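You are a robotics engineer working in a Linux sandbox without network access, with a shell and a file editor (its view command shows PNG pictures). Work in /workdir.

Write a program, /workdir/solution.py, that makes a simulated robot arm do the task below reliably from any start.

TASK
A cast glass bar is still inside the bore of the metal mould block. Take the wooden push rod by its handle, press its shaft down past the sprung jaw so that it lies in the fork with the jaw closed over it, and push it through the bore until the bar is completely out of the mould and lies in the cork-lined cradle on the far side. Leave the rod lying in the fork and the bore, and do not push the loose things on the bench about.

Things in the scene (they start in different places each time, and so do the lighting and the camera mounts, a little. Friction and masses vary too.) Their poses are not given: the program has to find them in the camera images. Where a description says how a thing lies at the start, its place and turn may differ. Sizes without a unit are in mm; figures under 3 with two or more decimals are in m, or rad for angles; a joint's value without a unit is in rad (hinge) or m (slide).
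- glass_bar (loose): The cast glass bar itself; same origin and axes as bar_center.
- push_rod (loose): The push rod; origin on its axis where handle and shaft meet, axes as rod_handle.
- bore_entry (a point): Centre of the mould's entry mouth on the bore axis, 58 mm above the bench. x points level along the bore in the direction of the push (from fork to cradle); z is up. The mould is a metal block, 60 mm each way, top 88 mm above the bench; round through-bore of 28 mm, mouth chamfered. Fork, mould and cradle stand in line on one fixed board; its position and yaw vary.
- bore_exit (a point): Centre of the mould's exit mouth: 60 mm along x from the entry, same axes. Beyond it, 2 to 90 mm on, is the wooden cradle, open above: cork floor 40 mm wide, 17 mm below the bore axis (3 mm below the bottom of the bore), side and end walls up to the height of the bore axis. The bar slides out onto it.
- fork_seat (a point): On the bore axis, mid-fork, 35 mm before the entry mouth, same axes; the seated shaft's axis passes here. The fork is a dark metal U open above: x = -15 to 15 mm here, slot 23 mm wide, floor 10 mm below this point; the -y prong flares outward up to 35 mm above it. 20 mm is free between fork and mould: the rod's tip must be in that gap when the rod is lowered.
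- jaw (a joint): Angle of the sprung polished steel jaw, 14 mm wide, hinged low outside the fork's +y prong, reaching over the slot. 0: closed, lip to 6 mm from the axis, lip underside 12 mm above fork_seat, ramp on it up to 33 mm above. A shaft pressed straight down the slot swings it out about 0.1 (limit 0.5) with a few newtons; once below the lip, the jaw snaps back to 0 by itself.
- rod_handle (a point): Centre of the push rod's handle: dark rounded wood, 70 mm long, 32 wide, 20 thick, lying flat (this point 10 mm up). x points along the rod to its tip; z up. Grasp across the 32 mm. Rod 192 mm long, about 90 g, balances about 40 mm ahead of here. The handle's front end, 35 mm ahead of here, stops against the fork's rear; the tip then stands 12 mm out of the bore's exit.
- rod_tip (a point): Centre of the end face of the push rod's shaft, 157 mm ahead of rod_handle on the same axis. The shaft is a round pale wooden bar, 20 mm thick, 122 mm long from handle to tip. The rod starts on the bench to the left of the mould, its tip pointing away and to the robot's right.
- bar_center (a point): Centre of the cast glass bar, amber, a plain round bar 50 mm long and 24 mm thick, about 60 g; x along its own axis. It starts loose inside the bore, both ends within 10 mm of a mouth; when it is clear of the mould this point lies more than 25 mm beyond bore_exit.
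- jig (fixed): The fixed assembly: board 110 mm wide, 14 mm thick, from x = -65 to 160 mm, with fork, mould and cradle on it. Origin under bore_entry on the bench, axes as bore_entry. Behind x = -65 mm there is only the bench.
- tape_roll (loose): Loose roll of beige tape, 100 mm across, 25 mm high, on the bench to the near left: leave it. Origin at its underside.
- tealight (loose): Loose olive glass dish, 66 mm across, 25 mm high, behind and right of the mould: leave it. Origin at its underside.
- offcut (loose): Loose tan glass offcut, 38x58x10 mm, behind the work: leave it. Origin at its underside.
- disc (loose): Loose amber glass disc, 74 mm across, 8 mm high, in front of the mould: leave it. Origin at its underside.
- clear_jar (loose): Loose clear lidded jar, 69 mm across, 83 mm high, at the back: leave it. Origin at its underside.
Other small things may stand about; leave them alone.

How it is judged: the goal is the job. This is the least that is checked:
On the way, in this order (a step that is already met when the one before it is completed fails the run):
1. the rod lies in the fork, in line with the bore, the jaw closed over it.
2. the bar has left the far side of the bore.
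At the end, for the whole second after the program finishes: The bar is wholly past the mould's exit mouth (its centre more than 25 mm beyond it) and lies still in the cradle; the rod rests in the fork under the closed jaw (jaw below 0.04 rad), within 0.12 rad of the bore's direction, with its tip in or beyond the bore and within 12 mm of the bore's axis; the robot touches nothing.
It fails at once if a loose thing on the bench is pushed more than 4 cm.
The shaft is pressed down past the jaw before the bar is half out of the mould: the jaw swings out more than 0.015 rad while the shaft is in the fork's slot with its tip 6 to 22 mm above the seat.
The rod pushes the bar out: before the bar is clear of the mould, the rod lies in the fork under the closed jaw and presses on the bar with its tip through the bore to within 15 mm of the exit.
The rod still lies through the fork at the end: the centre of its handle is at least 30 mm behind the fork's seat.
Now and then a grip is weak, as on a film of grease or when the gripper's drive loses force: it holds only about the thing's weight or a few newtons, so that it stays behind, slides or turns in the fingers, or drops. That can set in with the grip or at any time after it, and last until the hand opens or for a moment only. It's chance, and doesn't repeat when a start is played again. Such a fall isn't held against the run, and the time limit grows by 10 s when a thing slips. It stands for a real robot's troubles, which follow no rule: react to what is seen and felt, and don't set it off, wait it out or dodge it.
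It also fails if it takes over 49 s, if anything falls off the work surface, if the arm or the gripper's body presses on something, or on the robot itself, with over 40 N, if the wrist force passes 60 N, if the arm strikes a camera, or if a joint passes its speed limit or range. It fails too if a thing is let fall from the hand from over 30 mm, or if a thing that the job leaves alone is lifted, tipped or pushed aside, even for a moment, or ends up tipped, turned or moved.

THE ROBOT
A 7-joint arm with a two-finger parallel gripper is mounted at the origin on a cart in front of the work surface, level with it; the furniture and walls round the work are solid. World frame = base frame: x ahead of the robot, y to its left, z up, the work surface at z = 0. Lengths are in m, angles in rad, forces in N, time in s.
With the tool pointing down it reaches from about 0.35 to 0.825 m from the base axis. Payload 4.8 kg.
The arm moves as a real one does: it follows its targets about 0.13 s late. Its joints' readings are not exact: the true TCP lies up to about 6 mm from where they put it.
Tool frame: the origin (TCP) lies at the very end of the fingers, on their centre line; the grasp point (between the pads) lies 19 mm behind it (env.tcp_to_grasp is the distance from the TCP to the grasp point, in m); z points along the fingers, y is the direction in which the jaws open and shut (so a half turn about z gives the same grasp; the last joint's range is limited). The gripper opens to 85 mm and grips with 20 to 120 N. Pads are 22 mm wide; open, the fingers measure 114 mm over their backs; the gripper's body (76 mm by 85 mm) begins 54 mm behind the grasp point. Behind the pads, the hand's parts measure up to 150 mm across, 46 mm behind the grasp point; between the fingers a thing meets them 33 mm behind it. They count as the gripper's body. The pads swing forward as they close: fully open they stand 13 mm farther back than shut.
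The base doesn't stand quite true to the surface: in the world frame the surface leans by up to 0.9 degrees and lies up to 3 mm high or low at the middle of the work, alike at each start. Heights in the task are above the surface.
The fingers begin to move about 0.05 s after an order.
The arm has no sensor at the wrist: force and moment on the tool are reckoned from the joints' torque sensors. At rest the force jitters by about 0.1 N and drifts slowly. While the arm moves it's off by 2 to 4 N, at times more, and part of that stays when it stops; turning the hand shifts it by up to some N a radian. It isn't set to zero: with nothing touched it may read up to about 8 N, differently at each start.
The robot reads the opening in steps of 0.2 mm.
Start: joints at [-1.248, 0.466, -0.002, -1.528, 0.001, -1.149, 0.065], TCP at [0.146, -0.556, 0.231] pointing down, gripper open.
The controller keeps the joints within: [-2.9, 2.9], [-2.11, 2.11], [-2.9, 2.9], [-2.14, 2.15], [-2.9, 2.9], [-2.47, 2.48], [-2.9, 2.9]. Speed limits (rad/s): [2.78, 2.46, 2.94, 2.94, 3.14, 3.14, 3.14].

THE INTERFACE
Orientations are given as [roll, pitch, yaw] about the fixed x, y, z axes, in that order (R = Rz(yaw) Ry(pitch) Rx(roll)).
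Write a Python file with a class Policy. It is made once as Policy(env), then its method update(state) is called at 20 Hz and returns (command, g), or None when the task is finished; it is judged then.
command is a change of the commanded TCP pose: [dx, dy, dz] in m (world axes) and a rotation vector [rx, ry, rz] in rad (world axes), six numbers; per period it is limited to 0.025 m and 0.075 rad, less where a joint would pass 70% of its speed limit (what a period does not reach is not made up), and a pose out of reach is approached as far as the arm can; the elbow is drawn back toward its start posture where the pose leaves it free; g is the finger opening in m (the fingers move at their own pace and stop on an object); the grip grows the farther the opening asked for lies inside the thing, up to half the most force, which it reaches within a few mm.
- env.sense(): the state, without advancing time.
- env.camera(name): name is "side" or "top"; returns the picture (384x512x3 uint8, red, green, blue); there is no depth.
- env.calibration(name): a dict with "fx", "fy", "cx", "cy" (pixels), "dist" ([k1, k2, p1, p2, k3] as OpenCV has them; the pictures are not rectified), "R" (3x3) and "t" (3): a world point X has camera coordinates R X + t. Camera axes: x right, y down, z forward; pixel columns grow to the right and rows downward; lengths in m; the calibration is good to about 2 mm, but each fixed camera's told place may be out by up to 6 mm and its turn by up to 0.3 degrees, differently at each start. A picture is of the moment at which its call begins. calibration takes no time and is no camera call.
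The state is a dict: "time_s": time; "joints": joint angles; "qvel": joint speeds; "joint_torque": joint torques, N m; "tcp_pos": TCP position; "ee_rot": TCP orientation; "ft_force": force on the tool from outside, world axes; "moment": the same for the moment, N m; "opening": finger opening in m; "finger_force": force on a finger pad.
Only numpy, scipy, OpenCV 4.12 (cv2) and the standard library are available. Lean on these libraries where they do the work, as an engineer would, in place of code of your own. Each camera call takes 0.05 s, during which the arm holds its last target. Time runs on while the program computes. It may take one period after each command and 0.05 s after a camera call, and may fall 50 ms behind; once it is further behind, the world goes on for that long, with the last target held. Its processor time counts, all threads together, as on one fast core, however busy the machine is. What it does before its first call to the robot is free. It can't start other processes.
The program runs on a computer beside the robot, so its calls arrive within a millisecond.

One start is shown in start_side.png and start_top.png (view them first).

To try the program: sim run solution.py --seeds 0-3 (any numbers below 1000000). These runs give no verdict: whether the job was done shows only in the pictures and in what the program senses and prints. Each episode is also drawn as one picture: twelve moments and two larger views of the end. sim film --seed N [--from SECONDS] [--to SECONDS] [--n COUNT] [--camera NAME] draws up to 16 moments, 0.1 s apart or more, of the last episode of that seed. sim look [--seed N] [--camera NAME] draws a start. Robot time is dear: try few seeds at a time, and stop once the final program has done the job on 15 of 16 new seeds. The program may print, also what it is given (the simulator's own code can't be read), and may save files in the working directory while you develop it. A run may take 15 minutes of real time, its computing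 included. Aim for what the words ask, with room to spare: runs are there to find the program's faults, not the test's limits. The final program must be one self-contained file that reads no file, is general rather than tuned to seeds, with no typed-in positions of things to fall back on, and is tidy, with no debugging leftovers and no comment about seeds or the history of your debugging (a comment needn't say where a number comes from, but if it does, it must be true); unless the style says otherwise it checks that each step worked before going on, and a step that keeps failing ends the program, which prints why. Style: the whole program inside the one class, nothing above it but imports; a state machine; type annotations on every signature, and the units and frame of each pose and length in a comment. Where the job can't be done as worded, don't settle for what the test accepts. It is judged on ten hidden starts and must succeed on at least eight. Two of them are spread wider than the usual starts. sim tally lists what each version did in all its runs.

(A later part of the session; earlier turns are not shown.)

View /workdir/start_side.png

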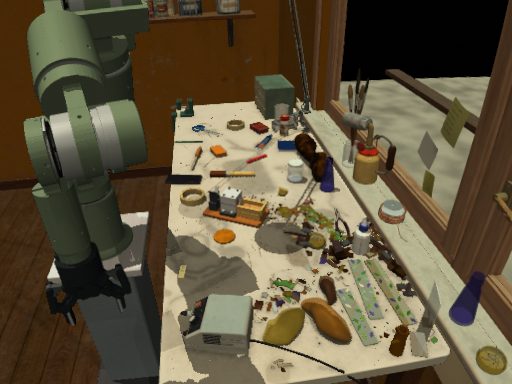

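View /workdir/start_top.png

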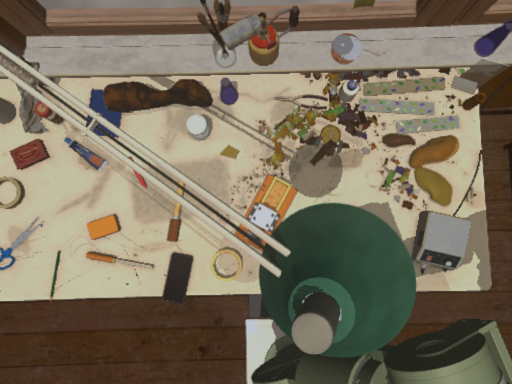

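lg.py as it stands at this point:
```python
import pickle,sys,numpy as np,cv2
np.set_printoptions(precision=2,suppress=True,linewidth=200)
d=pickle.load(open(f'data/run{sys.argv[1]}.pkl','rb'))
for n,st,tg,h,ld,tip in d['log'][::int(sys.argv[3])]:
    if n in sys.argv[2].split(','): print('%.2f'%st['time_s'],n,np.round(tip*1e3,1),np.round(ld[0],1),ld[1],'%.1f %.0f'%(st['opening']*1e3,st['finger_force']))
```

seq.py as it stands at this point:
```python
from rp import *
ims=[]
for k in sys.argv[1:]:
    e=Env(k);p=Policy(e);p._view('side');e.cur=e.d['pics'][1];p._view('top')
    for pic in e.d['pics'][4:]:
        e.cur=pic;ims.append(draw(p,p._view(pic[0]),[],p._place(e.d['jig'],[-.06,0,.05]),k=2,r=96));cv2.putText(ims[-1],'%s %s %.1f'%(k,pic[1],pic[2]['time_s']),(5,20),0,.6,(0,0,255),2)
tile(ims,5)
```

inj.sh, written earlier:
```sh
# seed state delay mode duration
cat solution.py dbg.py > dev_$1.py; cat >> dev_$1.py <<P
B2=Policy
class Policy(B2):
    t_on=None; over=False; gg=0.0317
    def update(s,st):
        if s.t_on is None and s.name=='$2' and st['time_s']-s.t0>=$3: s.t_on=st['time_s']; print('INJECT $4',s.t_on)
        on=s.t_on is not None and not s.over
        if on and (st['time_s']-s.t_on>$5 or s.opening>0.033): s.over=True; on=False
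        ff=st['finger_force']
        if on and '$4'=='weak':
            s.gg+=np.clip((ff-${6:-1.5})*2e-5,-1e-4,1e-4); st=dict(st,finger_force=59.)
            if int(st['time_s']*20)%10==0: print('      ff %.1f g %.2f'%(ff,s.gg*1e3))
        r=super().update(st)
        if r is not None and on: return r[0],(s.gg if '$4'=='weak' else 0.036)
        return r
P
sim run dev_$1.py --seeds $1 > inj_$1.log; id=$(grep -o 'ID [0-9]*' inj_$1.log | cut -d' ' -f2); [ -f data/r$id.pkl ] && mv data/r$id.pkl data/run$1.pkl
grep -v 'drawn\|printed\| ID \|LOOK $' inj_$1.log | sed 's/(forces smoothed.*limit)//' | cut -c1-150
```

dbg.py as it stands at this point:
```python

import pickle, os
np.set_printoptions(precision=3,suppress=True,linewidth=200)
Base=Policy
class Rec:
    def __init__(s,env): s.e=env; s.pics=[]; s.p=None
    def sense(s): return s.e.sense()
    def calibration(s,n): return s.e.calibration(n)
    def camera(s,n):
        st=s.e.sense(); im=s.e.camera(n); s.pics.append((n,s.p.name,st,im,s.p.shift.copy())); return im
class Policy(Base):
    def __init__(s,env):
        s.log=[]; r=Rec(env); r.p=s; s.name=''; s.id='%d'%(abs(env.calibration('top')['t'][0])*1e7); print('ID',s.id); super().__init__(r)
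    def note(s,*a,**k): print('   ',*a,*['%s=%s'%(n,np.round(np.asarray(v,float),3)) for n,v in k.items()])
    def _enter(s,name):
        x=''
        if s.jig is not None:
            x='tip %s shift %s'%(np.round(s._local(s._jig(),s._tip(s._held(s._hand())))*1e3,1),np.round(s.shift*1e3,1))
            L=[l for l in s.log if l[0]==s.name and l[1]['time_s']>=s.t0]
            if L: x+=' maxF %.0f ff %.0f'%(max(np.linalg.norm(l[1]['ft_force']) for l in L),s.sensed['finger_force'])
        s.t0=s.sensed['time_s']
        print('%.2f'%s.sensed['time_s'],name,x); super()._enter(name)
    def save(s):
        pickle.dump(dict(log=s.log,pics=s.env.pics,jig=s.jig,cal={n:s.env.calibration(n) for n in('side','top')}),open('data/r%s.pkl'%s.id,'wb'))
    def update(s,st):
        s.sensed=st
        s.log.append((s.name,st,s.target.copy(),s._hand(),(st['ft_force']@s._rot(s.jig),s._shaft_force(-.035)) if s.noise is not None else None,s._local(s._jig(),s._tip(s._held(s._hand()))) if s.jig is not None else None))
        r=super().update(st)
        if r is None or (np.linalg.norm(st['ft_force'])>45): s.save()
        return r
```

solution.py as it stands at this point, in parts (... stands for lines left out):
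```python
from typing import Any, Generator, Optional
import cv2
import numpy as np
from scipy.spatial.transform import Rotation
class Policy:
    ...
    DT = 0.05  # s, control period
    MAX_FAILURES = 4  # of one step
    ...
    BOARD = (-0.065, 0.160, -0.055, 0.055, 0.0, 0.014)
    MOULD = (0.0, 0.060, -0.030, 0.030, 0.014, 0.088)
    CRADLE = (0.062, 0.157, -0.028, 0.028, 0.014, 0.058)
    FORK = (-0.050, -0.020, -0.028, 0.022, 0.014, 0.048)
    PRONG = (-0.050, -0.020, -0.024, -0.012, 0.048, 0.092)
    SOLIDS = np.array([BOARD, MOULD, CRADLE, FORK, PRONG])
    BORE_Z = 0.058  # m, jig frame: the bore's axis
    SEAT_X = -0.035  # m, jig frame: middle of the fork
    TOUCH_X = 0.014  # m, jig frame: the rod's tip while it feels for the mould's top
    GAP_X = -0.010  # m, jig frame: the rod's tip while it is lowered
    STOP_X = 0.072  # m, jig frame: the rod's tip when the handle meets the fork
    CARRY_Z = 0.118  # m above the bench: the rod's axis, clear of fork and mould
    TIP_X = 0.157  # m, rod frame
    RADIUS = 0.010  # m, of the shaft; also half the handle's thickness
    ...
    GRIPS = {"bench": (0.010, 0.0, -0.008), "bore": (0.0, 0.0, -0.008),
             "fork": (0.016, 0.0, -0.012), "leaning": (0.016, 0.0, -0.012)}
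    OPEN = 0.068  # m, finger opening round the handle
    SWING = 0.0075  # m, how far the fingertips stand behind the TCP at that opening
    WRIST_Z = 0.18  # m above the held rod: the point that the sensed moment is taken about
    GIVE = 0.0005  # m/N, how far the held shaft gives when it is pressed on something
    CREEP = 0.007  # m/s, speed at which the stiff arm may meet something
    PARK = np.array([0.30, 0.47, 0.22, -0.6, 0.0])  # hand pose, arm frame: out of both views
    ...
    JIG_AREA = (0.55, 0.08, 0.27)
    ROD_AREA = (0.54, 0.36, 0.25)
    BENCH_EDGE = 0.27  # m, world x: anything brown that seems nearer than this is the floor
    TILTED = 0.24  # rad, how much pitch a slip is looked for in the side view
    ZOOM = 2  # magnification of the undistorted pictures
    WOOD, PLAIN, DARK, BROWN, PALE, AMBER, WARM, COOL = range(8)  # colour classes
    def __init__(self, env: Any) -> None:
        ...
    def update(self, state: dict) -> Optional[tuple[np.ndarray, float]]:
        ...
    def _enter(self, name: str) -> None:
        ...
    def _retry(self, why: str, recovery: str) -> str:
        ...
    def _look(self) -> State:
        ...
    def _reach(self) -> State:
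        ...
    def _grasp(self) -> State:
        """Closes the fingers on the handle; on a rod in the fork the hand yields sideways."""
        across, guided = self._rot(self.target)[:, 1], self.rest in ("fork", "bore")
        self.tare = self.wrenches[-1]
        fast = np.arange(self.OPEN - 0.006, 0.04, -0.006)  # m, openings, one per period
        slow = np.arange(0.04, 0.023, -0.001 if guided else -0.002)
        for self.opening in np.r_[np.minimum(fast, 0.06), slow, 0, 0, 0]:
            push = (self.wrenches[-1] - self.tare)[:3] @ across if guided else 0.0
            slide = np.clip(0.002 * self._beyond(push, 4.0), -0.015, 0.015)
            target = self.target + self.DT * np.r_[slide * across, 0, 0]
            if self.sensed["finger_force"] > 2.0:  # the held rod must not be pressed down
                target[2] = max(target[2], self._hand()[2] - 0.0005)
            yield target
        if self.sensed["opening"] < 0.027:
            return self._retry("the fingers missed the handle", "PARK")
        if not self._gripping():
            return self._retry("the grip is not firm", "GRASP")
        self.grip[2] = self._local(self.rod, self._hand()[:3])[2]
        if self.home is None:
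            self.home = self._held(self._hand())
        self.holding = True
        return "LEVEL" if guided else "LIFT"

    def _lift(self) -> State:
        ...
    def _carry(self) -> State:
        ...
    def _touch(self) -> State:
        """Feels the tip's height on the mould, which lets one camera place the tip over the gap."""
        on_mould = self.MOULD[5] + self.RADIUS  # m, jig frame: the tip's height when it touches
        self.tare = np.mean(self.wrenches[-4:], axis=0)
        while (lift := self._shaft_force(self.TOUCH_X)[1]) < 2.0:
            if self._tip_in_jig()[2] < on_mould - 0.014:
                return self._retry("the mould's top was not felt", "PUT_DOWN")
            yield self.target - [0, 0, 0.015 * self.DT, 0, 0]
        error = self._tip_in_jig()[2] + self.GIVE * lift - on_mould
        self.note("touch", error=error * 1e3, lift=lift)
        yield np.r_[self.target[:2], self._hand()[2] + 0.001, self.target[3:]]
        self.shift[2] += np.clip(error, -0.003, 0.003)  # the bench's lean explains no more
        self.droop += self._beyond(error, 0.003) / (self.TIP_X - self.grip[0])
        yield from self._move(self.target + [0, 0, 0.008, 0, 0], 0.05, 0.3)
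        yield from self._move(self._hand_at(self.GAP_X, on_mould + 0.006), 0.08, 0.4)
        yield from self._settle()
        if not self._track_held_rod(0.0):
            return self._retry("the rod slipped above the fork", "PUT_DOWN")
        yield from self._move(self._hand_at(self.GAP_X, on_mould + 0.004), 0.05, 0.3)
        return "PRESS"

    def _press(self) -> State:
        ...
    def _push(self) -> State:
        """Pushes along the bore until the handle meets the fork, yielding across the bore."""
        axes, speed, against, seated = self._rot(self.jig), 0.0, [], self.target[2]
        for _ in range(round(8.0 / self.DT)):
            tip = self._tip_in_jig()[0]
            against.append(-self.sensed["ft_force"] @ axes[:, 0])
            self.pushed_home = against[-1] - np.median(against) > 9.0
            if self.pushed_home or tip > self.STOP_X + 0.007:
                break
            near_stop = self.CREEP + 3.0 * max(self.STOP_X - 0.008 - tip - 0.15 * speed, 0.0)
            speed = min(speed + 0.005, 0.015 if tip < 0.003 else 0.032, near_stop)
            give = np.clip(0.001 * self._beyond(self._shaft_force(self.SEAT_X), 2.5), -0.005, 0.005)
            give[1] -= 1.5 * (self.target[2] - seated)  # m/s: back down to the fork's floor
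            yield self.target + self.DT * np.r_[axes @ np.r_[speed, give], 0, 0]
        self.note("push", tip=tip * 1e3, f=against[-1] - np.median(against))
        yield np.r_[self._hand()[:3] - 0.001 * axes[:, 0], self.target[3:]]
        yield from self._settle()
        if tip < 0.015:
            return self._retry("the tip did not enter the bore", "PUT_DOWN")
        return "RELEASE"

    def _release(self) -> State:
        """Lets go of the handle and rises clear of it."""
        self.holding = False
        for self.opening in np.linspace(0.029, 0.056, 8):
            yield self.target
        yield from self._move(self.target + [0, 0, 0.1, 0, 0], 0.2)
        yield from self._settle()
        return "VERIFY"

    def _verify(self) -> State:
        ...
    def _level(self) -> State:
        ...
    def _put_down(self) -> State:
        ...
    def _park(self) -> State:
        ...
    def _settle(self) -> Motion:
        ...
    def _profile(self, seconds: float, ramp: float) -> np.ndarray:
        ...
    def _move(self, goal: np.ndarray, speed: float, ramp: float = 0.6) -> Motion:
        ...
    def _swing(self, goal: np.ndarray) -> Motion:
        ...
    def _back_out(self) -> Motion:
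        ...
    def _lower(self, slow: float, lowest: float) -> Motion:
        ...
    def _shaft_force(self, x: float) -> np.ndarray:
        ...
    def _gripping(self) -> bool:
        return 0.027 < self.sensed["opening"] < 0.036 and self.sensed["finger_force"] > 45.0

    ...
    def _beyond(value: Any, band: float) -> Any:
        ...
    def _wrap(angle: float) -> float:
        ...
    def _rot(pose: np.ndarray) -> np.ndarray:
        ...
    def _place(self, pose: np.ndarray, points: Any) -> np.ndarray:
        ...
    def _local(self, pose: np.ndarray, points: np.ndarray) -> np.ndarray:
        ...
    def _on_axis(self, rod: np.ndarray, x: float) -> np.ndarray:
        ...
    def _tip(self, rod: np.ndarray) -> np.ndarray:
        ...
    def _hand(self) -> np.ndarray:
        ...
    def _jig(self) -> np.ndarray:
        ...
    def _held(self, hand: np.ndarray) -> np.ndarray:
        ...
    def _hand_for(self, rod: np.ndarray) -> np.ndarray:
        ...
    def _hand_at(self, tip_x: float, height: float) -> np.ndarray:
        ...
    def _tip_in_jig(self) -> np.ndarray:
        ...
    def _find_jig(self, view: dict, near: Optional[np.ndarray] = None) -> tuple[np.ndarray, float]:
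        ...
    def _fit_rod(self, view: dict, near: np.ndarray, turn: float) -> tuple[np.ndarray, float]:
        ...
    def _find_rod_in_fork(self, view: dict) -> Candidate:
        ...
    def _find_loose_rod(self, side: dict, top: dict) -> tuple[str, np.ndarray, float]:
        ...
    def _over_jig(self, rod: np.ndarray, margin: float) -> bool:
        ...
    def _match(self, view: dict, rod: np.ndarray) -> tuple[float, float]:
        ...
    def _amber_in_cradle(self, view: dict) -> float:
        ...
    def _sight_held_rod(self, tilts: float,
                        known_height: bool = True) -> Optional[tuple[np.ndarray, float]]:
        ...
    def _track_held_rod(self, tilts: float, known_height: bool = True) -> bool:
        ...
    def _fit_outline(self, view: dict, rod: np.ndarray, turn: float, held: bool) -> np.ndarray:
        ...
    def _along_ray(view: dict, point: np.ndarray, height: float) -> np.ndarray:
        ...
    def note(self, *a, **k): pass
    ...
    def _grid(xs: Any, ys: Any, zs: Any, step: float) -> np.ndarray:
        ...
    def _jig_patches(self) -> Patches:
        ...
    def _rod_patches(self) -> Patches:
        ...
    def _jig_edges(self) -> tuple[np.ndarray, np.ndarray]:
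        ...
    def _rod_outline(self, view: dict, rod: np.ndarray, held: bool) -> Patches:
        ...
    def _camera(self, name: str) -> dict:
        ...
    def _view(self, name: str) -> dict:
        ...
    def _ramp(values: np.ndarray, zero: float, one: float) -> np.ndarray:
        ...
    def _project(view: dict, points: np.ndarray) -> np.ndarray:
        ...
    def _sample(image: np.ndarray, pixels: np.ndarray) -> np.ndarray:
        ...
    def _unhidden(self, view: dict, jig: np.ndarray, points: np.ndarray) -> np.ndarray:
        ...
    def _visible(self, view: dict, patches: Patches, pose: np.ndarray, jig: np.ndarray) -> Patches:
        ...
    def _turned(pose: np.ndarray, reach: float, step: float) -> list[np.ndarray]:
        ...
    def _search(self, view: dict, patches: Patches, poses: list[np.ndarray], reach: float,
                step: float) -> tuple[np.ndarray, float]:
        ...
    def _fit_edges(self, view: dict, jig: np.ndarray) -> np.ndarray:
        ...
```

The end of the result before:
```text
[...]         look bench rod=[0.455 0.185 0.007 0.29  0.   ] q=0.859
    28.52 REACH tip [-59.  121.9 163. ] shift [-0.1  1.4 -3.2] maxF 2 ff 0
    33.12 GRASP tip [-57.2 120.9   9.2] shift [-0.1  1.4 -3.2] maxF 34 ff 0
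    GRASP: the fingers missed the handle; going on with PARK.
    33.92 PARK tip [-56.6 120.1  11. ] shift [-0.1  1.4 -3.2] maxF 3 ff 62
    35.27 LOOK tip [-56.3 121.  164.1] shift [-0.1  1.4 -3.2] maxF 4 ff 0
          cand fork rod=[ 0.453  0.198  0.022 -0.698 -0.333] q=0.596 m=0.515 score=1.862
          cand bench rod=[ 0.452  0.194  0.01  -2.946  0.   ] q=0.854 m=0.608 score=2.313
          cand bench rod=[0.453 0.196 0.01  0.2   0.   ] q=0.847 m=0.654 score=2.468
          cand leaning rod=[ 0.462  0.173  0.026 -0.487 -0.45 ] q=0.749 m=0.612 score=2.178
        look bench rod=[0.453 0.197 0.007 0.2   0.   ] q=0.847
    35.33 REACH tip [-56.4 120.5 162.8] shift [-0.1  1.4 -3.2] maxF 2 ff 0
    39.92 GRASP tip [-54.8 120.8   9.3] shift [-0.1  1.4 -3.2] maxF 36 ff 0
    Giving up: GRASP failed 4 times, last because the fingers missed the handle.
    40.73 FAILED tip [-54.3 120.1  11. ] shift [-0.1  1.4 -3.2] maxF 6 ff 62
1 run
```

```bash
cd /workdir; python3 lg.py 15 CARRY,TOUCH 1 | awk '$1>33.3 && $1<34.5'; echo; python3 lg.py 5 PUSH 1 | awk '$1>22.1 && $1<23.6';  python3 lg.py 4 GRASP 1 | awk '$1>20.1 && $1<20.3'; python3 seq.py 4
```

View /workdir/z.png

```text

22.12 PUSH [17.1  3.3 58.5] [ 0.2 -2.7 -1.8] [-0.08  0.03] 30.4 60
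22.17 PUSH [18.7  3.4 58.6] [ 0.9 -1.8 -2.7] [-0.32 -0.24] 30.4 60
22.22 PUSH [20.4  3.4 58.7] [ 1.  -2.7 -2.6] [-0.43 -0.54] 30.4 60
22.27 PUSH [22.   3.5 58.8] [ 0.5 -3.2 -1.2] [-1.04 -0.35] 30.4 60
22.32 PUSH [23.6  3.6 58.8] [ 1.2 -4.1 -0.2] [-1.68 -0.07] 30.4 60
22.37 PUSH [25.3  3.9 58.9] [ 2.6 -1.4  1.4] [-2.6   0.43] 35.3 0
22.42 PUSH [27.   4.3 59.1] [ 2.  -1.7  1. ] [-0.41  1.3 ] 36.0 0
22.47 PUSH [28.6  4.7 59.2] [ 2.2 -3.1 -0.6] [-0.1   1.26] 36.0 0
22.52 PUSH [30.2  4.7 59.2] [ 1.4 -2.9 -1. ] [-0.21  1.07] 36.0 0
22.57 PUSH [31.8  4.4 59.1] [ 2.  -3.1 -1.4] [0.03 0.65] 36.0 0
22.62 PUSH [33.4  4.4 59.1] [ 0.6 -2.1 -0.1] [-0.06  0.78] 36.0 0
22.67 PUSH [34.9  4.1 59. ] [-4.  -4.1  6.5] [0.15 0.78] 30.6 44
22.72 PUSH [36.3  4.  58.9] [-3.3 -3.3  6.6] [-4.84  7.24] 30.0 61
22.77 PUSH [37.6  4.1 58.9] [-5.3 -3.5  8.5] [-3.91  8.1 ] 30.0 61
22.82 PUSH [39.   4.1 59. ] [-4.9 -4.3  7.2] [-4.38  9.11] 30.0 61
22.87 PUSH [40.5  4.  59.2] [-1.6 -2.7  4.8] [-4.44  8.67] 30.0 61
22.92 PUSH [42.1  4.  59.4] [-1.4 -5.2  5. ] [-3.54  7.41] 30.0 61
22.97 PUSH [43.8  3.9 59.6] [-1.8 -2.8  3.9] [-3.63  6.84] 30.0 60
23.02 PUSH [45.7  3.9 59.9] [-0.5 -2.6  1.7] [-2.07  4.78] 30.0 60
23.07 PUSH [47.6  3.9 60.3] [ 1.3 -3.1 -1.2] [-1.48  2.81] 30.0 60
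23.12 PUSH [49.4  3.9 60.4] [-0.4 -3.6  1.2] [-1.13  1.47] 30.0 60
23.17 PUSH [51.   3.9 60.3] [-0.6 -3.6  4.6] [-1.42  2.67] 30.0 60
23.22 PUSH [52.4  3.9 60.2] [-3.4 -2.7 10.4] [-2.61  5.75] 30.0 61
23.27 PUSH [53.8  3.9 60.1] [-6.9 -3.9 15.1] [-3.97 10.72] 30.0 62
23.32 PUSH [55.1  3.9 60. ] [-8.2 -5.4 15.3] [-5.56 15.07] 30.0 62
23.37 PUSH [56.3  3.9 60.1] [-6.  -5.6 16.3] [-6.27 16.61] 30.0 62
23.42 PUSH [56.9  3.8 60.2] [ 4.1 -5.1 13.1] [-6.61 16.25] 30.0 61
23.47 PUSH [57.2  3.9 60.4] [-1.5 -5.5 13.1] [-3.37 11.66] 30.0 61
23.52 PUSH [57.2  4.  60.4] [ 0.7 -5.7 12.9] [-5.24 12.66] 30.0 61
23.57 PUSH [57.2  3.9 60.4] [ 1.4 -5.7 12.8] [-4.65 12.18] 30.0 61
20.13 GRASP [-37.  106.4  12.9] [-1.3  0.6 -2.2] [-0.1  -0.69] 26.1 0
20.18 GRASP [-37.1 106.2  12.5] [-1.4  0.5  0.3] [-0.06 -0.88] 24.2 1
20.23 GRASP [-37.1 106.   12.1] [-4.8  1.5 14.6] [-0.07  0.19] 19.0 62
20.28 GRASP [-37.1 106.2  12.1] [-4.4 -1.3 23.9] [7.46 6.25] 19.0 63
Traceback (most recent call last):
  File "/workdir/lg.py", line 3, in <module>
    d=pickle.load(open(f'data/run{sys.argv[1]}.pkl','rb'))
                  ~~~~^^^^^^^^^^^^^^^^^^^^^^^^^^^^^^^^^^^
FileNotFoundError: [Errno 2] No such file or directory: 'data/run15.pkl'
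```

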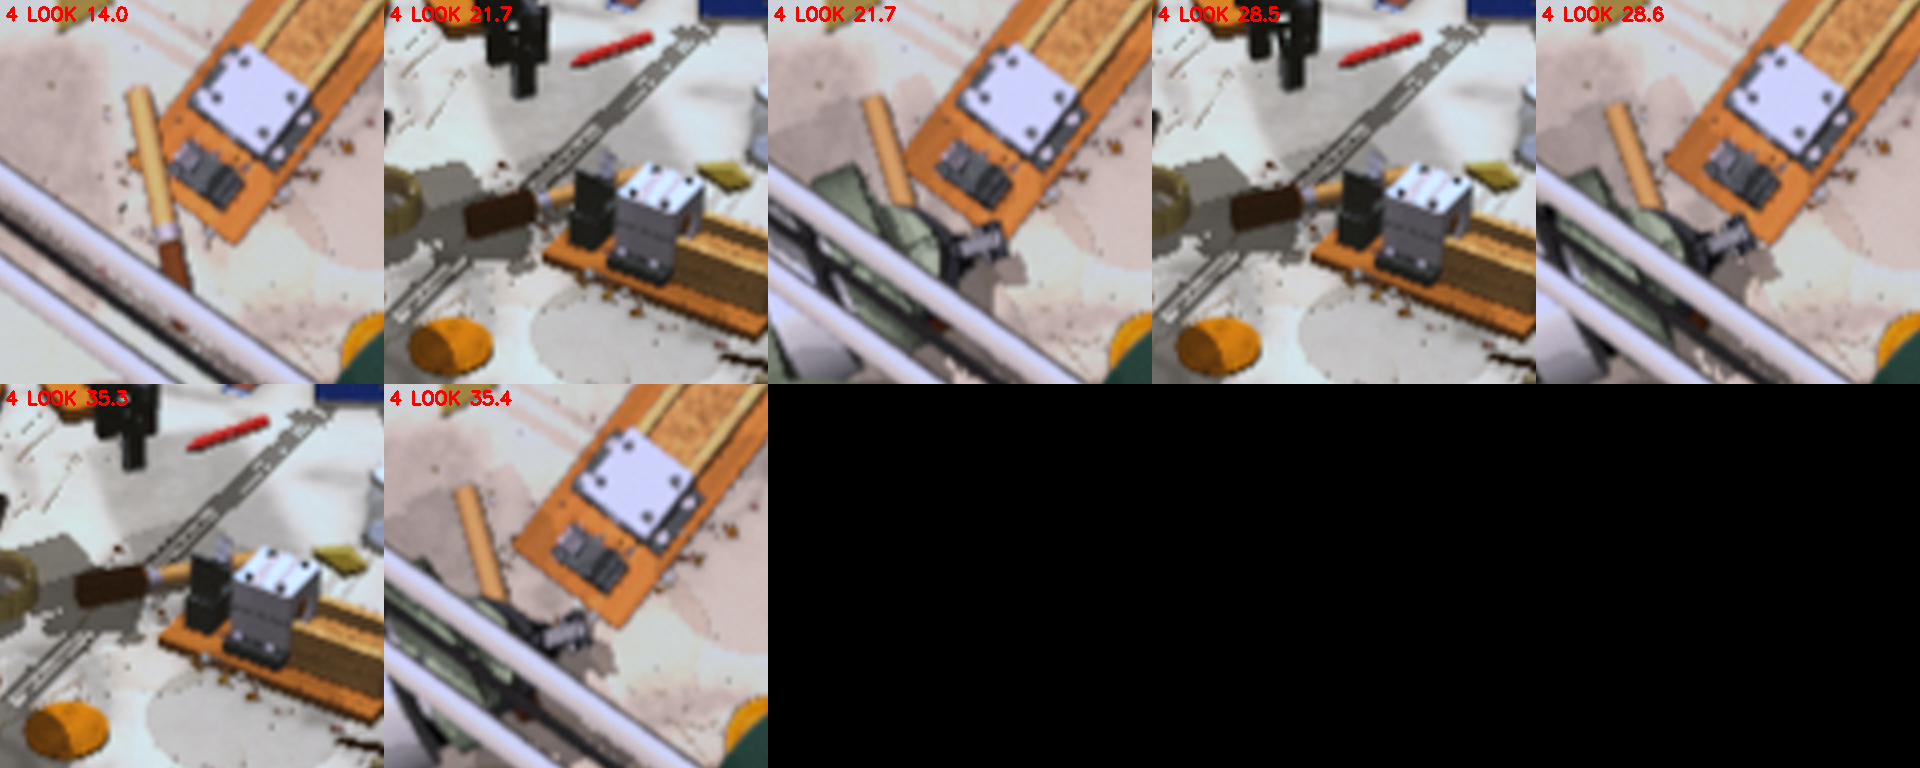

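```bash
cd /workdir; python3 - <<'E'
s=open('solution.py').read()
def rep(a,b,new):
    global s
    i=s.index(a);j=s.index(b,i);s=s[:i]+new+s[j:]
def sub(a,b):
    global s
    assert a in s,a
    s=s.replace(a,b)
# narrow-side grasp
rep("        fast = np.arange(self.OPEN","            slide = np.clip(0.002",'''        self.opening, clamped = 0.064, 0
        for _ in range(round(2.0 / self.DT)):
            step = 0.006 if self.opening > 0.041 else 0.001 if guided else 0.002  # m per period
            self.opening = max(self.opening - step, 0.0)
            if self.sensed["finger_force"] > 45.0 or self.opening < self.sensed["opening"] - 0.008:
                clamped += self.opening < 0.036
            if clamped:
                self.opening, clamped = 0.0, clamped + 1
            if clamped > 8 or self.sensed["opening"] < 0.012:
                break
            push = (self.wrenches[-1] - self.tare)[:3] @ across if guided else 0.0
''')
rep("        self.opening, clamped = 0.064","            slide = np.clip(0.002",'''        self.opening, clamped = 0.064, 0  # m; periods with the full grip asked for
        while clamped < 4:
            step = 0.006 if self.opening > 0.041 else 0.001 if guided else 0.002  # m per period
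            self.opening -= step
            if self.opening < 0.012 or self.opening < min(self.sensed["opening"], 0.036) - 0.006:
                self.opening, clamped = 0.0, clamped + 1
            push = (self.wrenches[-1] - self.tare)[:3] @ across if guided else 0.0
''')
sub('''        if self.sensed["opening"] < 0.027:
''','''        if self.sensed["opening"] < 0.016:
''')
sub('''        self.grip[2] = self._local(self.rod, self._hand()[:3])[2]
''','''        if self.rest == "bench" and self.sensed["opening"] < 0.024:
            self.rod[2] += 0.006  # it fell on its narrow side, which puts its axis higher
        self.grip[2] = self._local(self.rod, self._hand()[:3])[2]
''')
sub('''        return 0.027 < self.sensed["opening"] < 0.036 and''','''        return 0.016 < self.sensed["opening"] < 0.036 and''')
sub("        for self.opening in np.linspace(0.029, 0.056, 8):","        for self.opening in np.linspace(self.sensed[\"opening\"] - 0.001, 0.056, 8):")
# touch
rep("        self.tare = np.mean(self.wrenches[-4:]","        self.shift[2] += np.clip(error",'''        self.tare = np.mean(self.wrenches[-8:], axis=0)
        lifts = []
        while True:
            lifts.append(self._shaft_force(self.TOUCH_X)[1])
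            free = np.median(lifts)
            error = self._tip_in_jig()[2] + self.GIVE * (lifts[-1] - free) - on_mould
            if error < -0.014:
                return self._retry("the mould's top was not felt", "PUT_DOWN")
            if lifts[-1] - free < 2.0:
                yield self.target - [0, 0, 0.015 * self.DT, 0, 0]
                continue
            yield np.r_[self.target[:2], self._hand()[2] + 0.001, self.target[3:]]
            if self._shaft_force(self.TOUCH_X)[1] - free > 1.8:  # the arm lags, so a true touch lasts
                break
        self.note("touch", error=error * 1e3, lift=lifts[-1], free=free, sd=np.std(lifts[:-4]), nxt=self._shaft_force(self.TOUCH_X)[1])
''')
sub('''        yield from self._move(self._hand_at(self.GAP_X, on_mould + 0.004), 0.05, 0.3)
''','''        yield from self._move(self._hand_at(self.GAP_X, on_mould + 0.004), 0.05, 0.3)
        self.tare = np.mean(self.wrenches[-12:], axis=0)
''')
rep("            self.pushed_home = against","            yield self.target + self.DT * np.r_[axes @",'''            near_stop = tip > self.STOP_X - 0.012
            blocked = against[-1] - np.median(against) > (9.0 if near_stop else 15.0)
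            self.pushed_home = blocked and near_stop
            if blocked or tip > self.STOP_X + 0.007:
                break
            excess = self._beyond(self._shaft_force(self.SEAT_X), 2.5)  # N, sideways and upward
            give = np.clip(0.001 * excess, -0.005, 0.005)  # m/s
            if excess[1] <= 0:
                give[1] -= 1.5 * (self.target[2] - seated)  # back down to the fork's floor
            braking = self.CREEP + 3.0 * max(self.STOP_X - 0.008 - tip - 0.15 * speed, 0.0)
            binding = np.interp(np.linalg.norm(excess), [2.0, 7.0], [0.032, self.CREEP])
            speed = min(speed + 0.005, 0.015 if tip < 0.003 else binding, braking)
''')
open('solution.py','w').write(s)
E
sed -i 's/if r is None or (np/if r is None or st["time_s"]>48.8 and st["time_s"]<48.87 or (np/' dbg.py
sed -i 's/grep -v .drawn/grep -v "sight q\\|offset" inj_$1.log | grep -v '"'"'drawn/; s/LOOK \$. inj_\$1.log/LOOK $'"'"'/' inj.sh; tail -1 inj.sh
bash inj.sh 15 PRESS 0.1 weak 99 3 > o1 & bash inj.sh 4 CARRY 0.7 drop 0.3 > o3 &  bash inj.sh 16 TOUCH 0.3 weak 99 0.8 > o2 & wait; cat o1 o2 o3 | grep -v "  ff "
```

```text
grep -v "sight q\|offset" inj_$1.log | grep -v 'drawn\|printed\| ID \|LOOK $' | sed 's/(forces smoothed.*limit)//' | cut -c1-150
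seed 15: ran (48.43 s, 1.33 s of it while the program computed)
  peaks : {'wrist_N': 23.89, 'joint_speed': 0.32}
          cand bench rod=[ 0.468  0.368  0.01  -0.238  0.   ] q=0.921 m=0.728 score=2.79
          cand bench rod=[ 0.468  0.368  0.01  -0.238  0.   ] q=0.921 m=0.728 score=2.79
        look bench rod=[ 0.468  0.372  0.01  -0.232  0.   ] q=0.829
    0.05 REACH tip [ 618.9 -665.   238.4] shift [-0.3  3.8  0. ] maxF 1 ff 0
    8.25 GRASP tip [-83.3 210.2  10. ] shift [-0.3  3.8 -2.4] maxF 27 ff 0
    9.00 LIFT tip [-83.2 210.   10.2] shift [-0.3  3.8 -2.4] maxF 7 ff 59
    10.20 CARRY tip [-86.9 211.9 119.7] shift [-1.3 -0.3 -2.4] maxF 4 ff 59
    12.34 TOUCH tip [ 14.4  -1.6 118.6] shift [ 0.6  0.7 -2.4] maxF 3 ff 59
        touch error=-2.648 lift=3.648 free=0.609 sd=1.121 nxt=4.781
    16.14 PRESS tip [-10.6  -0.2 104.3] shift [ 0.7  0.8 -5. ] maxF 6 ff 59
    INJECT weak 16.2417
        press felt=0.0 above=-5.192 lift=2.574 side=0.175
    PRESS: the shaft does not lie in the fork; going on with PUT_DOWN.
    19.84 PUT_DOWN tip [-9.6 -1.9 55.7] shift [ 0.7  0.8 -5. ] maxF 5 ff 1
    24.64 PARK tip [-85.2 209.   18.9] shift [ 0.7  0.8 -5. ] maxF 5 ff 59
    25.94 LOOK tip [-86.1 210.9 165.4] shift [ 0.7  0.8 -5. ] maxF 4 ff 0
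          cand bore rod=[ 0.432  0.24   0.058 -1.077  0.   ] q=0.458 m=0.491 score=1.62
          cand bench rod=[ 0.469  0.373  0.01  -0.272  0.   ] q=0.923 m=0.709 score=2.678
          cand bench rod=[ 0.469  0.373  0.01  -0.272  0.   ] q=0.923 m=0.709 score=2.678
        look bench rod=[ 0.469  0.377  0.005 -0.272  0.   ] q=0.923
    25.99 REACH tip [-82.8 209.7 164.1] shift [-0.3  3.8 -5. ] maxF 1 ff 0
    30.18 GRASP tip [-82.  207.9   9.8] shift [-0.3  3.8 -2.5] maxF 30 ff 0
    30.93 LIFT tip [-82.4 208.6  10.2] shift [-0.3  3.8 -2.5] maxF 3 ff 61
    32.13 CARRY tip [-87.1 212.7 120.2] shift [-1.9 -2.  -2.5] maxF 4 ff 61
    34.21 TOUCH tip [ 14.5  -1.4 118.6] shift [-0.3 -1.1 -2.5] maxF 3 ff 61
        touch error=-0.412 lift=4.655 free=1.295 sd=0.78 nxt=5.766
    37.61 PRESS tip [-11.7   0.4 104.4] shift [-0.2 -1.  -2.9] maxF 8 ff 61
        press felt=1.0 above=-1.376 lift=3.281 side=-1.494
    40.86 PUSH tip [-9.7 -0.  55.7] shift [-0.2 -1.1 -2.6] maxF 10 ff 62
        push tip=67.767 f=11.666
    45.11 RELEASE tip [67.8  0.6 59. ] shift [-0.2 -1.1 -2.6] maxF 14 ff 61
    46.81 VERIFY tip [ 67.1  -0.2 160.7] shift [-0.2 -1.1 -2.6] maxF 11 ff 0
        verify q=0.896 m=0.692 tip=68.0 pitch=0.0 amber=0.975 empty=0.178
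    Done: the bar lies in the cradle and the rod in the fork.
    46.86 DONE tip [ 67.2  -0.2 160.5] shift [-0.2 -1.1 -2.6] maxF 2 ff 0
1 run
seed 16: ran (44.57 s, 1.52 s of it while the program computed)
  peaks : {'wrist_N': 30.11, 'joint_speed': 0.38}
          cand bench rod=[ 0.488  0.268  0.01  -0.505  0.   ] q=0.938 m=0.757 score=2.834
          cand bench rod=[ 0.488  0.268  0.01  -0.501  0.   ] q=0.94 m=0.757 score=2.837
        look bench rod=[ 0.485  0.269  0.01  -0.494  0.   ] q=0.765
    0.05 REACH tip [ 311.9 -709.8  238.4] shift [-3.1  1.1  0. ] maxF 3 ff 0
    8.06 GRASP tip [-104.5  194.1   10.2] shift [-3.1  1.1 -3.3] maxF 36 ff 0
    8.81 LIFT tip [-104.6  193.7   10.2] shift [-3.1  1.1 -3.3] maxF 8 ff 59
    10.01 CARRY tip [-106.9  191.7  119.5] shift [-2.7  1.9 -3.3] maxF 4 ff 59
    12.03 TOUCH tip [ 16.2  -1.9 118.9] shift [-2.7  1.8 -3.3] maxF 5 ff 59
    INJECT weak 12.375
    TOUCH: the mould's top was not felt; going on with PUT_DOWN.
    14.53 PUT_DOWN tip [15.  -0.  83.5] shift [-2.7  1.8 -3.3] maxF 6 ff 59
    PUT_DOWN: the rod left the hand; going on with PARK.
    17.43 PARK tip [-33.5 220.6 125.1] shift [-2.7  1.8 -3.3] maxF 6 ff 59
    19.93 LOOK tip [-381.1  158.1  231.3] shift [-2.7  1.8 -3.3] maxF 6 ff 0
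          cand fork rod=[ 0.442  0.113  0.022 -0.89  -0.322] q=0.861 m=0.744 score=2.712
          cand bench rod=[0.427 0.136 0.01  2.814 0.   ] q=0.714 m=0.609 score=2.169
          cand bench rod=[ 0.43   0.142  0.01  -0.534  0.   ] q=0.8 m=0.657 score=2.368
          cand leaning rod=[ 0.438  0.12   0.019 -0.762 -0.25 ] q=0.84 m=0.712 score=2.591
        look fork rod=[ 0.439  0.115  0.019 -0.89  -0.322] q=0.861
    19.98 REACH tip [-380.9  157.9  231.3] shift [-2.7  1.8 -3.3] maxF 6 ff 0
    24.86 GRASP tip [-8.9 -0.4 72.1] shift [-2.7  1.8 -3.3] maxF 6 ff 0
    26.01 LEVEL tip [-8.7  0.6 72. ] shift [-2.7  1.8 -3.3] maxF 6 ff 59
    27.61 LIFT tip [-55.8   0.   61.3] shift [-2.7  1.8 -3.3] maxF 24 ff 60
    28.61 CARRY tip [-59.4  -0.4 122.4] shift [-2.7  1.8 -3.3] maxF 5 ff 60
    30.06 TOUCH tip [ 15.6  -0.2 118.4] shift [-3.2  1.4 -3.3] maxF 4 ff 60
        touch error=-1.631 lift=2.445 free=0.057 sd=0.113 nxt=3.541
    33.56 PRESS tip [ -8.6  -0.6 105.7] shift [-1.8  2.6 -5. ] maxF 8 ff 60
        press felt=1.0 above=-0.059 lift=3.246 side=0.551
    36.66 PUSH tip [-9.8  0.  55.7] shift [-2.3  2.2 -3.4] maxF 7 ff 61
        push tip=69.24 f=10.424
    41.16 RELEASE tip [69.2  1.8 58.2] shift [-2.3  2.2 -3.4] maxF 12 ff 60
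    42.86 VERIFY tip [ 68.4   1.4 160.4] shift [-2.3  2.2 -3.4] maxF 9 ff 0
        verify q=0.948 m=0.727 tip=67.932 pitch=-0.034 amber=0.99 empty=0.154
    Done: the bar lies in the cradle and the rod in the fork.
    42.91 DONE tip [ 68.4   1.3 160.2] shift [-2.3  2.2 -3.4] maxF 2 ff 0
1 run
seed 4: ran (56.8 s, 2.5 s of it while the program computed)
  peaks : {'wrist_N': 35.13, 'joint_speed': 0.3}
          cand bench rod=[ 0.456  0.324  0.01  -0.454  0.   ] q=0.905 m=0.733 score=2.756
          cand bench rod=[ 0.457  0.324  0.01  -0.455  0.   ] q=0.904 m=0.733 score=2.756
        look bench rod=[ 0.456  0.325  0.01  -0.451  0.   ] q=0.774
    0.05 REACH tip [ 216.5 -861.   238.4] shift [-0.1  1.4  0. ] maxF 5 ff 0
    8.19 GRASP tip [-79.  136.9  10.2] shift [-0.1  1.4 -2.7] maxF 34 ff 0
    8.94 LIFT tip [-79.1 136.5  10.2] shift [-0.1  1.4 -2.7] maxF 6 ff 59
    10.14 CARRY tip [-79.9 136.9 119.5] shift [-0.4  0.8 -2.7] maxF 5 ff 59
    INJECT drop 10.8833
    CARRY: the grip went weak; going on with PUT_DOWN.
    10.98 PUT_DOWN tip [-44.2  85.1 117.4] shift [-0.4  0.8 -2.7] maxF 4 ff 0
    PUT_DOWN: the rod left the hand; going on with PARK.
    11.48 PARK tip [-20.7  52.2 127.8] shift [-0.4  0.8 -2.7] maxF 4 ff 0
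    13.78 LOOK tip [-298.   123.4  230.2] shift [-0.4  0.8 -2.7] maxF 4 ff 0
          cand fork rod=[ 0.45   0.201  0.038 -0.698 -0.183] q=0.889 m=0.65 score=2.437
          cand bench rod=[ 0.44   0.255  0.01  -3.071  0.   ] q=0.772 m=0.594 score=2.2
          cand bench rod=[ 0.456  0.252  0.01  -0.529  0.   ] q=0.926 m=0.705 score=2.698
          cand leaning rod=[ 0.463  0.234  0.019 -0.9   -0.25 ] q=0.858 m=0.648 score=2.47
        look bench rod=[ 0.456  0.253  0.007 -0.529  0.   ] q=0.926
    13.83 REACH tip [-297.9  122.9  230.5] shift [-0.1  1.4 -2.7] maxF 1 ff 0
    19.61 GRASP tip [-31.1  68.6   9.2] shift [-0.1  1.4 -2.9] maxF 33 ff 0
    20.31 LIFT tip [-30.7  68.1  10.2] shift [-0.1  1.4 -2.9] maxF 16 ff 53
    21.51 CARRY tip [-35.7  75.  119. ] shift [-3.8 -5.  -2.9] maxF 15 ff 55
    23.08 TOUCH tip [ 14.7  -3.  118.8] shift [-1.4 -2.2 -2.9] maxF 3 ff 55
    TOUCH: the mould's top was not felt; going on with PUT_DOWN.
    25.53 PUT_DOWN tip [14.3 -0.3 83.9] shift [-1.4 -2.2 -2.9] maxF 11 ff 13
    30.03 PARK tip [-78.8 138.2  18.1] shift [-1.4 -2.2 -2.9] maxF 19 ff 67
    32.53 LOOK tip [-298.3  125.3  229.4] shift [-1.4 -2.2 -2.9] maxF 17 ff 0
          cand fork rod=[ 0.435  0.214  0.037 -0.698 -0.161] q=0.333 m=0.529 score=1.593
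          cand bench rod=[ 0.46   0.322  0.01  -0.477  0.   ] q=0.894 m=0.737 score=2.74
          cand bench rod=[ 0.46   0.322  0.01  -0.477  0.   ] q=0.894 m=0.737 score=2.74
        look bench rod=[ 0.46   0.323  0.007 -0.477  0.   ] q=0.894
    32.58 REACH tip [-297.1  121.9  229.9] shift [-0.1  1.4 -2.9] maxF 3 ff 0
    37.77 GRASP tip [-74.7 133.3  10. ] shift [-0.1  1.4 -2.7] maxF 35 ff 0
    GRASP: the grip is not firm; going on with GRASP.
    38.52 GRASP tip [-73.6 132.2  11. ] shift [-0.1  1.4 -2.7] maxF 35 ff 10
    39.27 LIFT tip [-74.1 132.1  10.2] shift [-0.1  1.4 -2.7] maxF 27 ff 58
    40.47 CARRY tip [-75.3 133.3 119.3] shift [-0.4  0.7 -2.7] maxF 26 ff 59
    42.22 TOUCH tip [ 14.8  -1.1 118.5] shift [ 0.   1.2 -2.7] maxF 4 ff 59
        touch error=-1.28 lift=3.005 free=0.031 sd=0.088 nxt=3.969
    45.72 PRESS tip [ -9.2  -0.1 105.9] shift [ 1.1  2.5 -4. ] maxF 6 ff 59
        press felt=1.0 above=-0.45 lift=3.314 side=0.172
    49.02 PUSH tip [-10.   -0.   56.6] shift [ 0.9  2.3 -2.8] maxF 5 ff 60
        push tip=69.772 f=9.501
    53.62 RELEASE tip [69.8  2.6 58.2] shift [ 0.9  2.3 -2.8] maxF 12 ff 60
    55.32 VERIFY tip [ 68.7   2.2 160.4] shift [ 0.9  2.3 -2.8] maxF 10 ff 0
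        verify q=0.905 m=0.72 tip=72.0 pitch=0.0 amber=0.952 empty=0.23
    Done: the bar lies in the cradle and the rod in the fork.
    55.37 DONE tip [ 68.8   2.2 160.3] shift [ 0.9  2.3 -2.8] maxF 3 ff 0
1 run
```

```bash
cd /workdir; python3 lg.py 4 REACH,GRASP,LIFT 1 | awk '$1>36.9 && $1<39.7' ; cat > ffc.py <<'E'
import pickle,glob,numpy as np
np.set_printoptions(precision=2,suppress=True,linewidth=200)
for f in sorted(glob.glob('data/run*.pkl')):
    L=[l for l in pickle.load(open(f,'rb'))['log'] if l[0]=='TOUCH' and l[4] is not None]
    z=np.array([l[2][2] for l in L]);i=np.argmax(np.diff(z)>0.001)
    ff=np.array([l[1]['finger_force'] for l in L]);lf=np.array([l[4][1][1] for l in L])
    if i>8: print(f,'sd %.2f'%lf[1:i-5].std(),'ptp ff %.2f'%np.ptp(ff[:i-5]),lf[i-3:i+2],ff[i-3:i+2]-np.median(ff[:i]))
E
python3 ffc.py
```

```text
data/run0.pkl sd 0.24 ptp ff 0.00 [1.48 1.56 2.05 2.7  3.1 ] [0.08 0.13 0.18 0.23 0.18]
data/run1.pkl sd 0.70 ptp ff 0.00 [0.93 0.7  1.53 2.29 2.98] [0.03 0.1  0.22 0.34 0.42]
data/run10.pkl sd 0.38 ptp ff 0.02 [1.01 1.25 1.67 2.31 2.66] [0.24 0.31 0.38 0.46 0.2 ]
data/run11.pkl sd 0.72 ptp ff 0.00 [1.39 0.8  2.21 2.63 2.99] [0.01 0.07 0.16 0.26 0.36]
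data/run12.pkl sd 0.52 ptp ff 0.03 [1.39 0.82 1.08 1.8  3.4 ] [0.   0.12 0.28 0.43 0.58]
data/run13.pkl sd 0.13 ptp ff 0.01 [0.02 0.11 1.33 2.14 3.12] [0.01 0.08 0.21 0.34 0.49]
data/run14.pkl sd 0.31 ptp ff 0.00 [-0.78  0.34  1.43  2.44  3.68] [0.04 0.18 0.32 0.47 0.64]
data/run15.pkl sd 0.99 ptp ff 0.00 [-0.72 -0.44  1.14  2.02  3.09] [0.21 0.31 0.41 0.5  0.55]
data/run16.pkl sd 0.43 ptp ff 0.33 [ 0.89  0.69  0.65  0.65 -0.1 ] [0.   0.   0.   0.   1.22]
data/run2.pkl sd 0.44 ptp ff 0.00 [0.04 1.16 1.6  1.81 2.48] [0.05 0.15 0.23 0.31 0.4 ]
Traceback (most recent call last):
  File "/workdir/lg.py", line 5, in <module>
    if n in sys.argv[2].split(','): print('%.2f'%st['time_s'],n,np.round(tip*1e3,1),np.round(ld[0],1),ld[1],'%.1f %.0f'%(st['opening']*1e3,st['finger_force']))
                                                                                             ~~^^^
TypeError: 'NoneType' object is not subscriptable
Traceback (most recent call last):
  File "/workdir/ffc.py", line 5, in <module>
    z=np.array([l[2][2] for l in L]);i=np.argmax(np.diff(z)>0.001)
                                       ~~~~~~~~~^^^^^^^^^^^^^^^^^^
ValueError: attempt to get argmax of an empty sequence
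```

```bash
cd /workdir; sed -i 's/if n in sys.argv\[2\].split(.,.):/if n in sys.argv[2].split(",") and ld is not None:/' lg.py; python3 lg.py 4 REACH,GRASP,LIFT 1 | awk '$1>36.8 && $1<39.7'; python3 lg.py 16 REACH,GRASP 1 | head -20
```

```text
36.82 REACH [-74.1 133.3   2.2] [-0.5 -1.6  0.4] [0.05 0.42] 68.1 0
36.87 REACH [-74.1 133.3   1.9] [-0.4 -2.  -0.5] [-0.07  0.53] 68.1 0
36.92 REACH [-74.1 133.3   1.5] [ 0.  -1.1 -0.5] [-0.08  0.47] 68.1 0
36.97 REACH [-74.1 133.3   1.2] [ 0.2 -1.3 -0.7] [0.06 0.49] 68.1 0
37.02 REACH [-74.1 133.3   0.9] [-1.4 -1.9 20.5] [0.07 0.43] 68.1 10
37.07 REACH [-74.1 133.3   0.8] [-3.  -2.7 34.6] [0.18 4.79] 68.1 18
37.12 REACH [-74.1 133.3   0.6] [-3.  -2.8 34. ] [0.67 7.86] 68.1 17
37.17 REACH [-74.1 133.3   0.6] [-3.  -2.8 33.9] [0.68 7.69] 68.1 17
37.22 REACH [-74.1 133.3   0.6] [-3.1 -2.8 34.1] [0.65 7.75] 68.1 17
37.27 REACH [-74.1 133.3   0.6] [-3.1 -2.8 34. ] [0.69 7.8 ] 68.1 17
37.32 REACH [-74.1 133.3   0.6] [-3.  -2.8 33.6] [0.65 7.73] 68.1 17
37.37 REACH [-74.1 133.3   0.7] [-1.4 -2.4 16.5] [0.63 7.61] 68.1 9
37.42 REACH [-74.2 133.3   1. ] [ 0.  -0.2 -2. ] [0.01 4.13] 68.1 0
37.47 REACH [-74.3 132.9   1.6] [ 0.4 -1.5 -1.6] [0.19 0.4 ] 68.1 0
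37.52 REACH [-74.5 132.1   2.5] [-0.2 -1.8 -0.6] [0.08 0.43] 68.1 0
37.57 REACH [-74.6 131.9   4. ] [-0.7 -0.8 -1.7] [-0.04  0.41] 68.1 0
37.62 REACH [-74.7 132.1   5.7] [-0.7 -1.4 -1.2] [0.01 0.37] 68.1 0
37.67 REACH [-74.8 132.5   7.4] [-0.8 -1.4 -2.2] [-0.05  0.38] 68.1 0
37.72 REACH [-74.7 132.9   8.9] [-0.8 -1.4 -1.6] [-0.04  0.39] 68.1 0
37.77 REACH [-74.7 133.3  10. ] [ 0.4 -1.8 -2.9] [-0.03  0.35] 68.1 0
37.82 GRASP [-74.7 133.4  10.5] [ 0.8 -2.1 -4.3] [0. 0.] 68.1 0
37.87 GRASP [-74.7 133.3  10.7] [ 0.7 -2.8 -4.4] [ 0.07 -0.01] 62.3 0
37.92 GRASP [-74.7 133.2  10.6] [ 0.7 -2.9 -4.2] [ 0.02 -0.06] 55.0 0
37.97 GRASP [-74.4 133.   10.7] [ 0.2 -2.9 -3.3] [0.03 0.07] 47.5 0
38.02 GRASP [-74.1 132.7  10.8] [-0.1 -2.9 -2.9] [-0.1 -0. ] 40.9 0
38.07 GRASP [-73.7 132.5  10.9] [-0.  -2.7 -1.8] [-0.13  0.04] 38.1 0
38.12 GRASP [-73.6 132.4  11. ] [ 0.  -2.7 -1.6] [-0.16  0.07] 36.2 0
38.17 GRASP [-73.5 132.3  11. ] [ 0.3 -2.9 -1.6] [-0.11  0.15] 34.0 0
38.22 GRASP [-73.5 132.3  11. ] [ 0.4 -3.2  0.3] [-0.14  0.17] 32.1 2
38.27 GRASP [-73.4 132.4  11.2] [-4.2 -1.8 29.1] [-0.05  0.52] 31.0 46
38.32 GRASP [-73.4 132.3  11.2] [-6.3 -3.  33.9] [1.92 6.22] 30.8 57
38.37 GRASP [-73.4 132.4  11.2] [-1.9 -3.6 33.9] [1.8 7.1] 30.8 57
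38.42 GRASP [-73.5 132.2  11. ] [ 1.7 -3.1 -1.8] [1.28 7.76] 30.6 62
38.47 GRASP [-73.5 132.2  11. ] [ 1.3 -2.5 -2. ] [-0.1  -0.05] 31.5 24
38.52 GRASP [-73.6 132.2  11. ] [ 1.3 -2.6 -2.1] [-0.03 -0.07] 31.7 10
38.57 GRASP [-73.7 132.   11. ] [ 1.  -2.3 -1.8] [0. 0.] 31.9 8
38.62 GRASP [-73.9 131.9  10.9] [ 1.2 -2.1 -0.3] [0.02 0.02] 37.7 0
38.67 GRASP [-74.  132.   10.9] [ 0.9 -1.9 -0.7] [0.08 0.21] 45.2 0
38.72 GRASP [-74.2 132.1  10.9] [ 0.3 -1.8 -1.2] [0.07 0.19] 46.0 0
38.77 GRASP [-74.3 132.1  10.9] [-0.3 -1.2 -2.1] [0.01 0.09] 40.7 0
38.82 GRASP [-74.4 132.2  10.9] [-0.7 -1.9 -2.3] [0.02 0.03] 38.1 0
38.87 GRASP [-74.5 132.2  10.9] [-1.2 -2.  -2.5] [-0.07  0.11] 36.2 0
38.92 GRASP [-74.4 132.2  11. ] [-0.9 -1.5 -2.6] [-0.17  0.07] 34.0 0
38.97 GRASP [-74.2 132.1  11.1] [-0.6 -2.1 -3.2] [-0.06  0.03] 32.1 0
39.02 GRASP [-74.1 132.1  11.2] [-5.5 -1.1 22.8] [-0.08 -0.01] 31.0 46
39.07 GRASP [-74.1 132.1  11.3] [-3.4 -1.6 27.2] [1.5  4.91] 30.8 58
39.12 GRASP [-74.1 132.1  11.3] [-3.3 -0.9 27.1] [1.24 6.24] 30.8 58
39.17 GRASP [-74.1 132.1  11.3] [-3.2 -0.6 26.1] [1.38 6.1 ] 30.8 58
39.22 GRASP [-74.1 132.1  11.3] [-3.1 -0.7 26.1] [1.38 5.92] 30.8 58
39.27 GRASP [-74.1 132.1  11.3] [-3.3 -0.7 26.1] [1.38 5.94] 30.8 58
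39.32 LIFT [-74.1 132.1  10.2] [-3.3 -0.6 25.9] [1.46 5.94] 30.8 58
39.37 LIFT [-74.1 132.1  10.2] [-3.2 -0.6 25.7] [1.41 5.88] 30.8 58
39.42 LIFT [-74.1 132.1  10.2] [-3.2 -0.3 24.5] [1.39 5.74] 30.8 57
39.47 LIFT [-74.1 131.9  10.2] [-0.8  0.   3.5] [1.44 5.49] 30.6 59
39.52 LIFT [-74.3 130.9  10.5] [-1.5 -1.3 -3.9] [0.57 1.45] 30.6 59
39.57 LIFT [-74.5 129.9  11.5] [ 0.2 -1.3 -4. ] [-0.14 -0.51] 30.6 59
39.62 LIFT [-74.7 128.6  13.8] [-0.5  1.  -3. ] [ 0.02 -0.51] 30.6 59
39.67 LIFT [-74.9 127.4  17.9] [-1.1 -2.6 -2.5] [ 0.11 -0.6 ] 30.6 59
7.46 REACH [-104.5  193.7   -2.7] [-4.3 -7.4 34.7] [6.19 9.88] 68.1 17
7.51 REACH [-104.5  193.7    0.7] [-2.4 -6.6 22.7] [ 7.56 14.02] 68.1 11
7.56 REACH [-104.5  193.7    0.8] [-0.2 -2.4 13.1] [4.03 9.  ] 68.1 6
7.61 REACH [-104.6  193.7    0.9] [ 1.8 -0.9  5.7] [2.44 4.99] 68.1 2
7.66 REACH [-104.6  193.9    1.1] [1.4 1.9 1. ] [0.55 1.94] 68.1 0
7.71 REACH [-104.6  194.2    1.3] [1.9 2.2 1.1] [0.39 0.23] 68.1 0
7.76 REACH [-104.6  194.3    1.5] [1.9 2.5 1.5] [0.44 0.2 ] 68.1 0
7.81 REACH [-104.7  193.2    1.7] [2.7 2.5 1.1] [0.26 0.08] 68.1 0
7.86 REACH [-104.8  192.5    2.5] [3.7 3.1 1.5] [0.59 0.25] 68.1 0
7.91 REACH [-104.8  192.4    4.1] [2.1 4.9 0.1] [0.89 0.42] 68.1 0
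7.96 REACH [-104.7  192.7    6.1] [2.2 2.9 1.5] [0.84 0.09] 68.1 0
8.01 REACH [-104.6  193.4    8.3] [1.6 2.8 1.9] [0.59 0.32] 68.1 0
8.06 REACH [-104.5  194.1   10.2] [ 1.4  1.7 -0.1] [0.46 0.27] 68.1 0
8.11 GRASP [-104.4  194.6   11.5] [ 1.7  2.8 -0.7] [0. 0.] 68.1 0
8.16 GRASP [-104.4  194.8   12.2] [ 1.1  1.7 -1.1] [ 0.15 -0.15] 62.3 0
8.21 GRASP [-104.4  194.8   12.3] [ 1.1  1.6 -0.6] [-0.09 -0.2 ] 55.0 0
8.26 GRASP [-104.5  194.7   12.4] [ 1.2  2.4 -0.2] [-0.19 -0.27] 47.5 0
8.31 GRASP [-104.5  194.7   12.5] [ 0.5  2.8 -0.2] [-0.11 -0.25] 40.9 0
8.36 GRASP [-104.5  194.7   12.6] [0.9 2.4 0.4] [-0.08 -0.18] 38.1 0
8.41 GRASP [-104.5  194.7   12.8] [ 0.7  1.7 -0. ] [-0.13 -0.1 ] 36.2 0
Exception ignored on flushing sys.stdout:
BrokenPipeError: [Errno 32] Broken pipe
```

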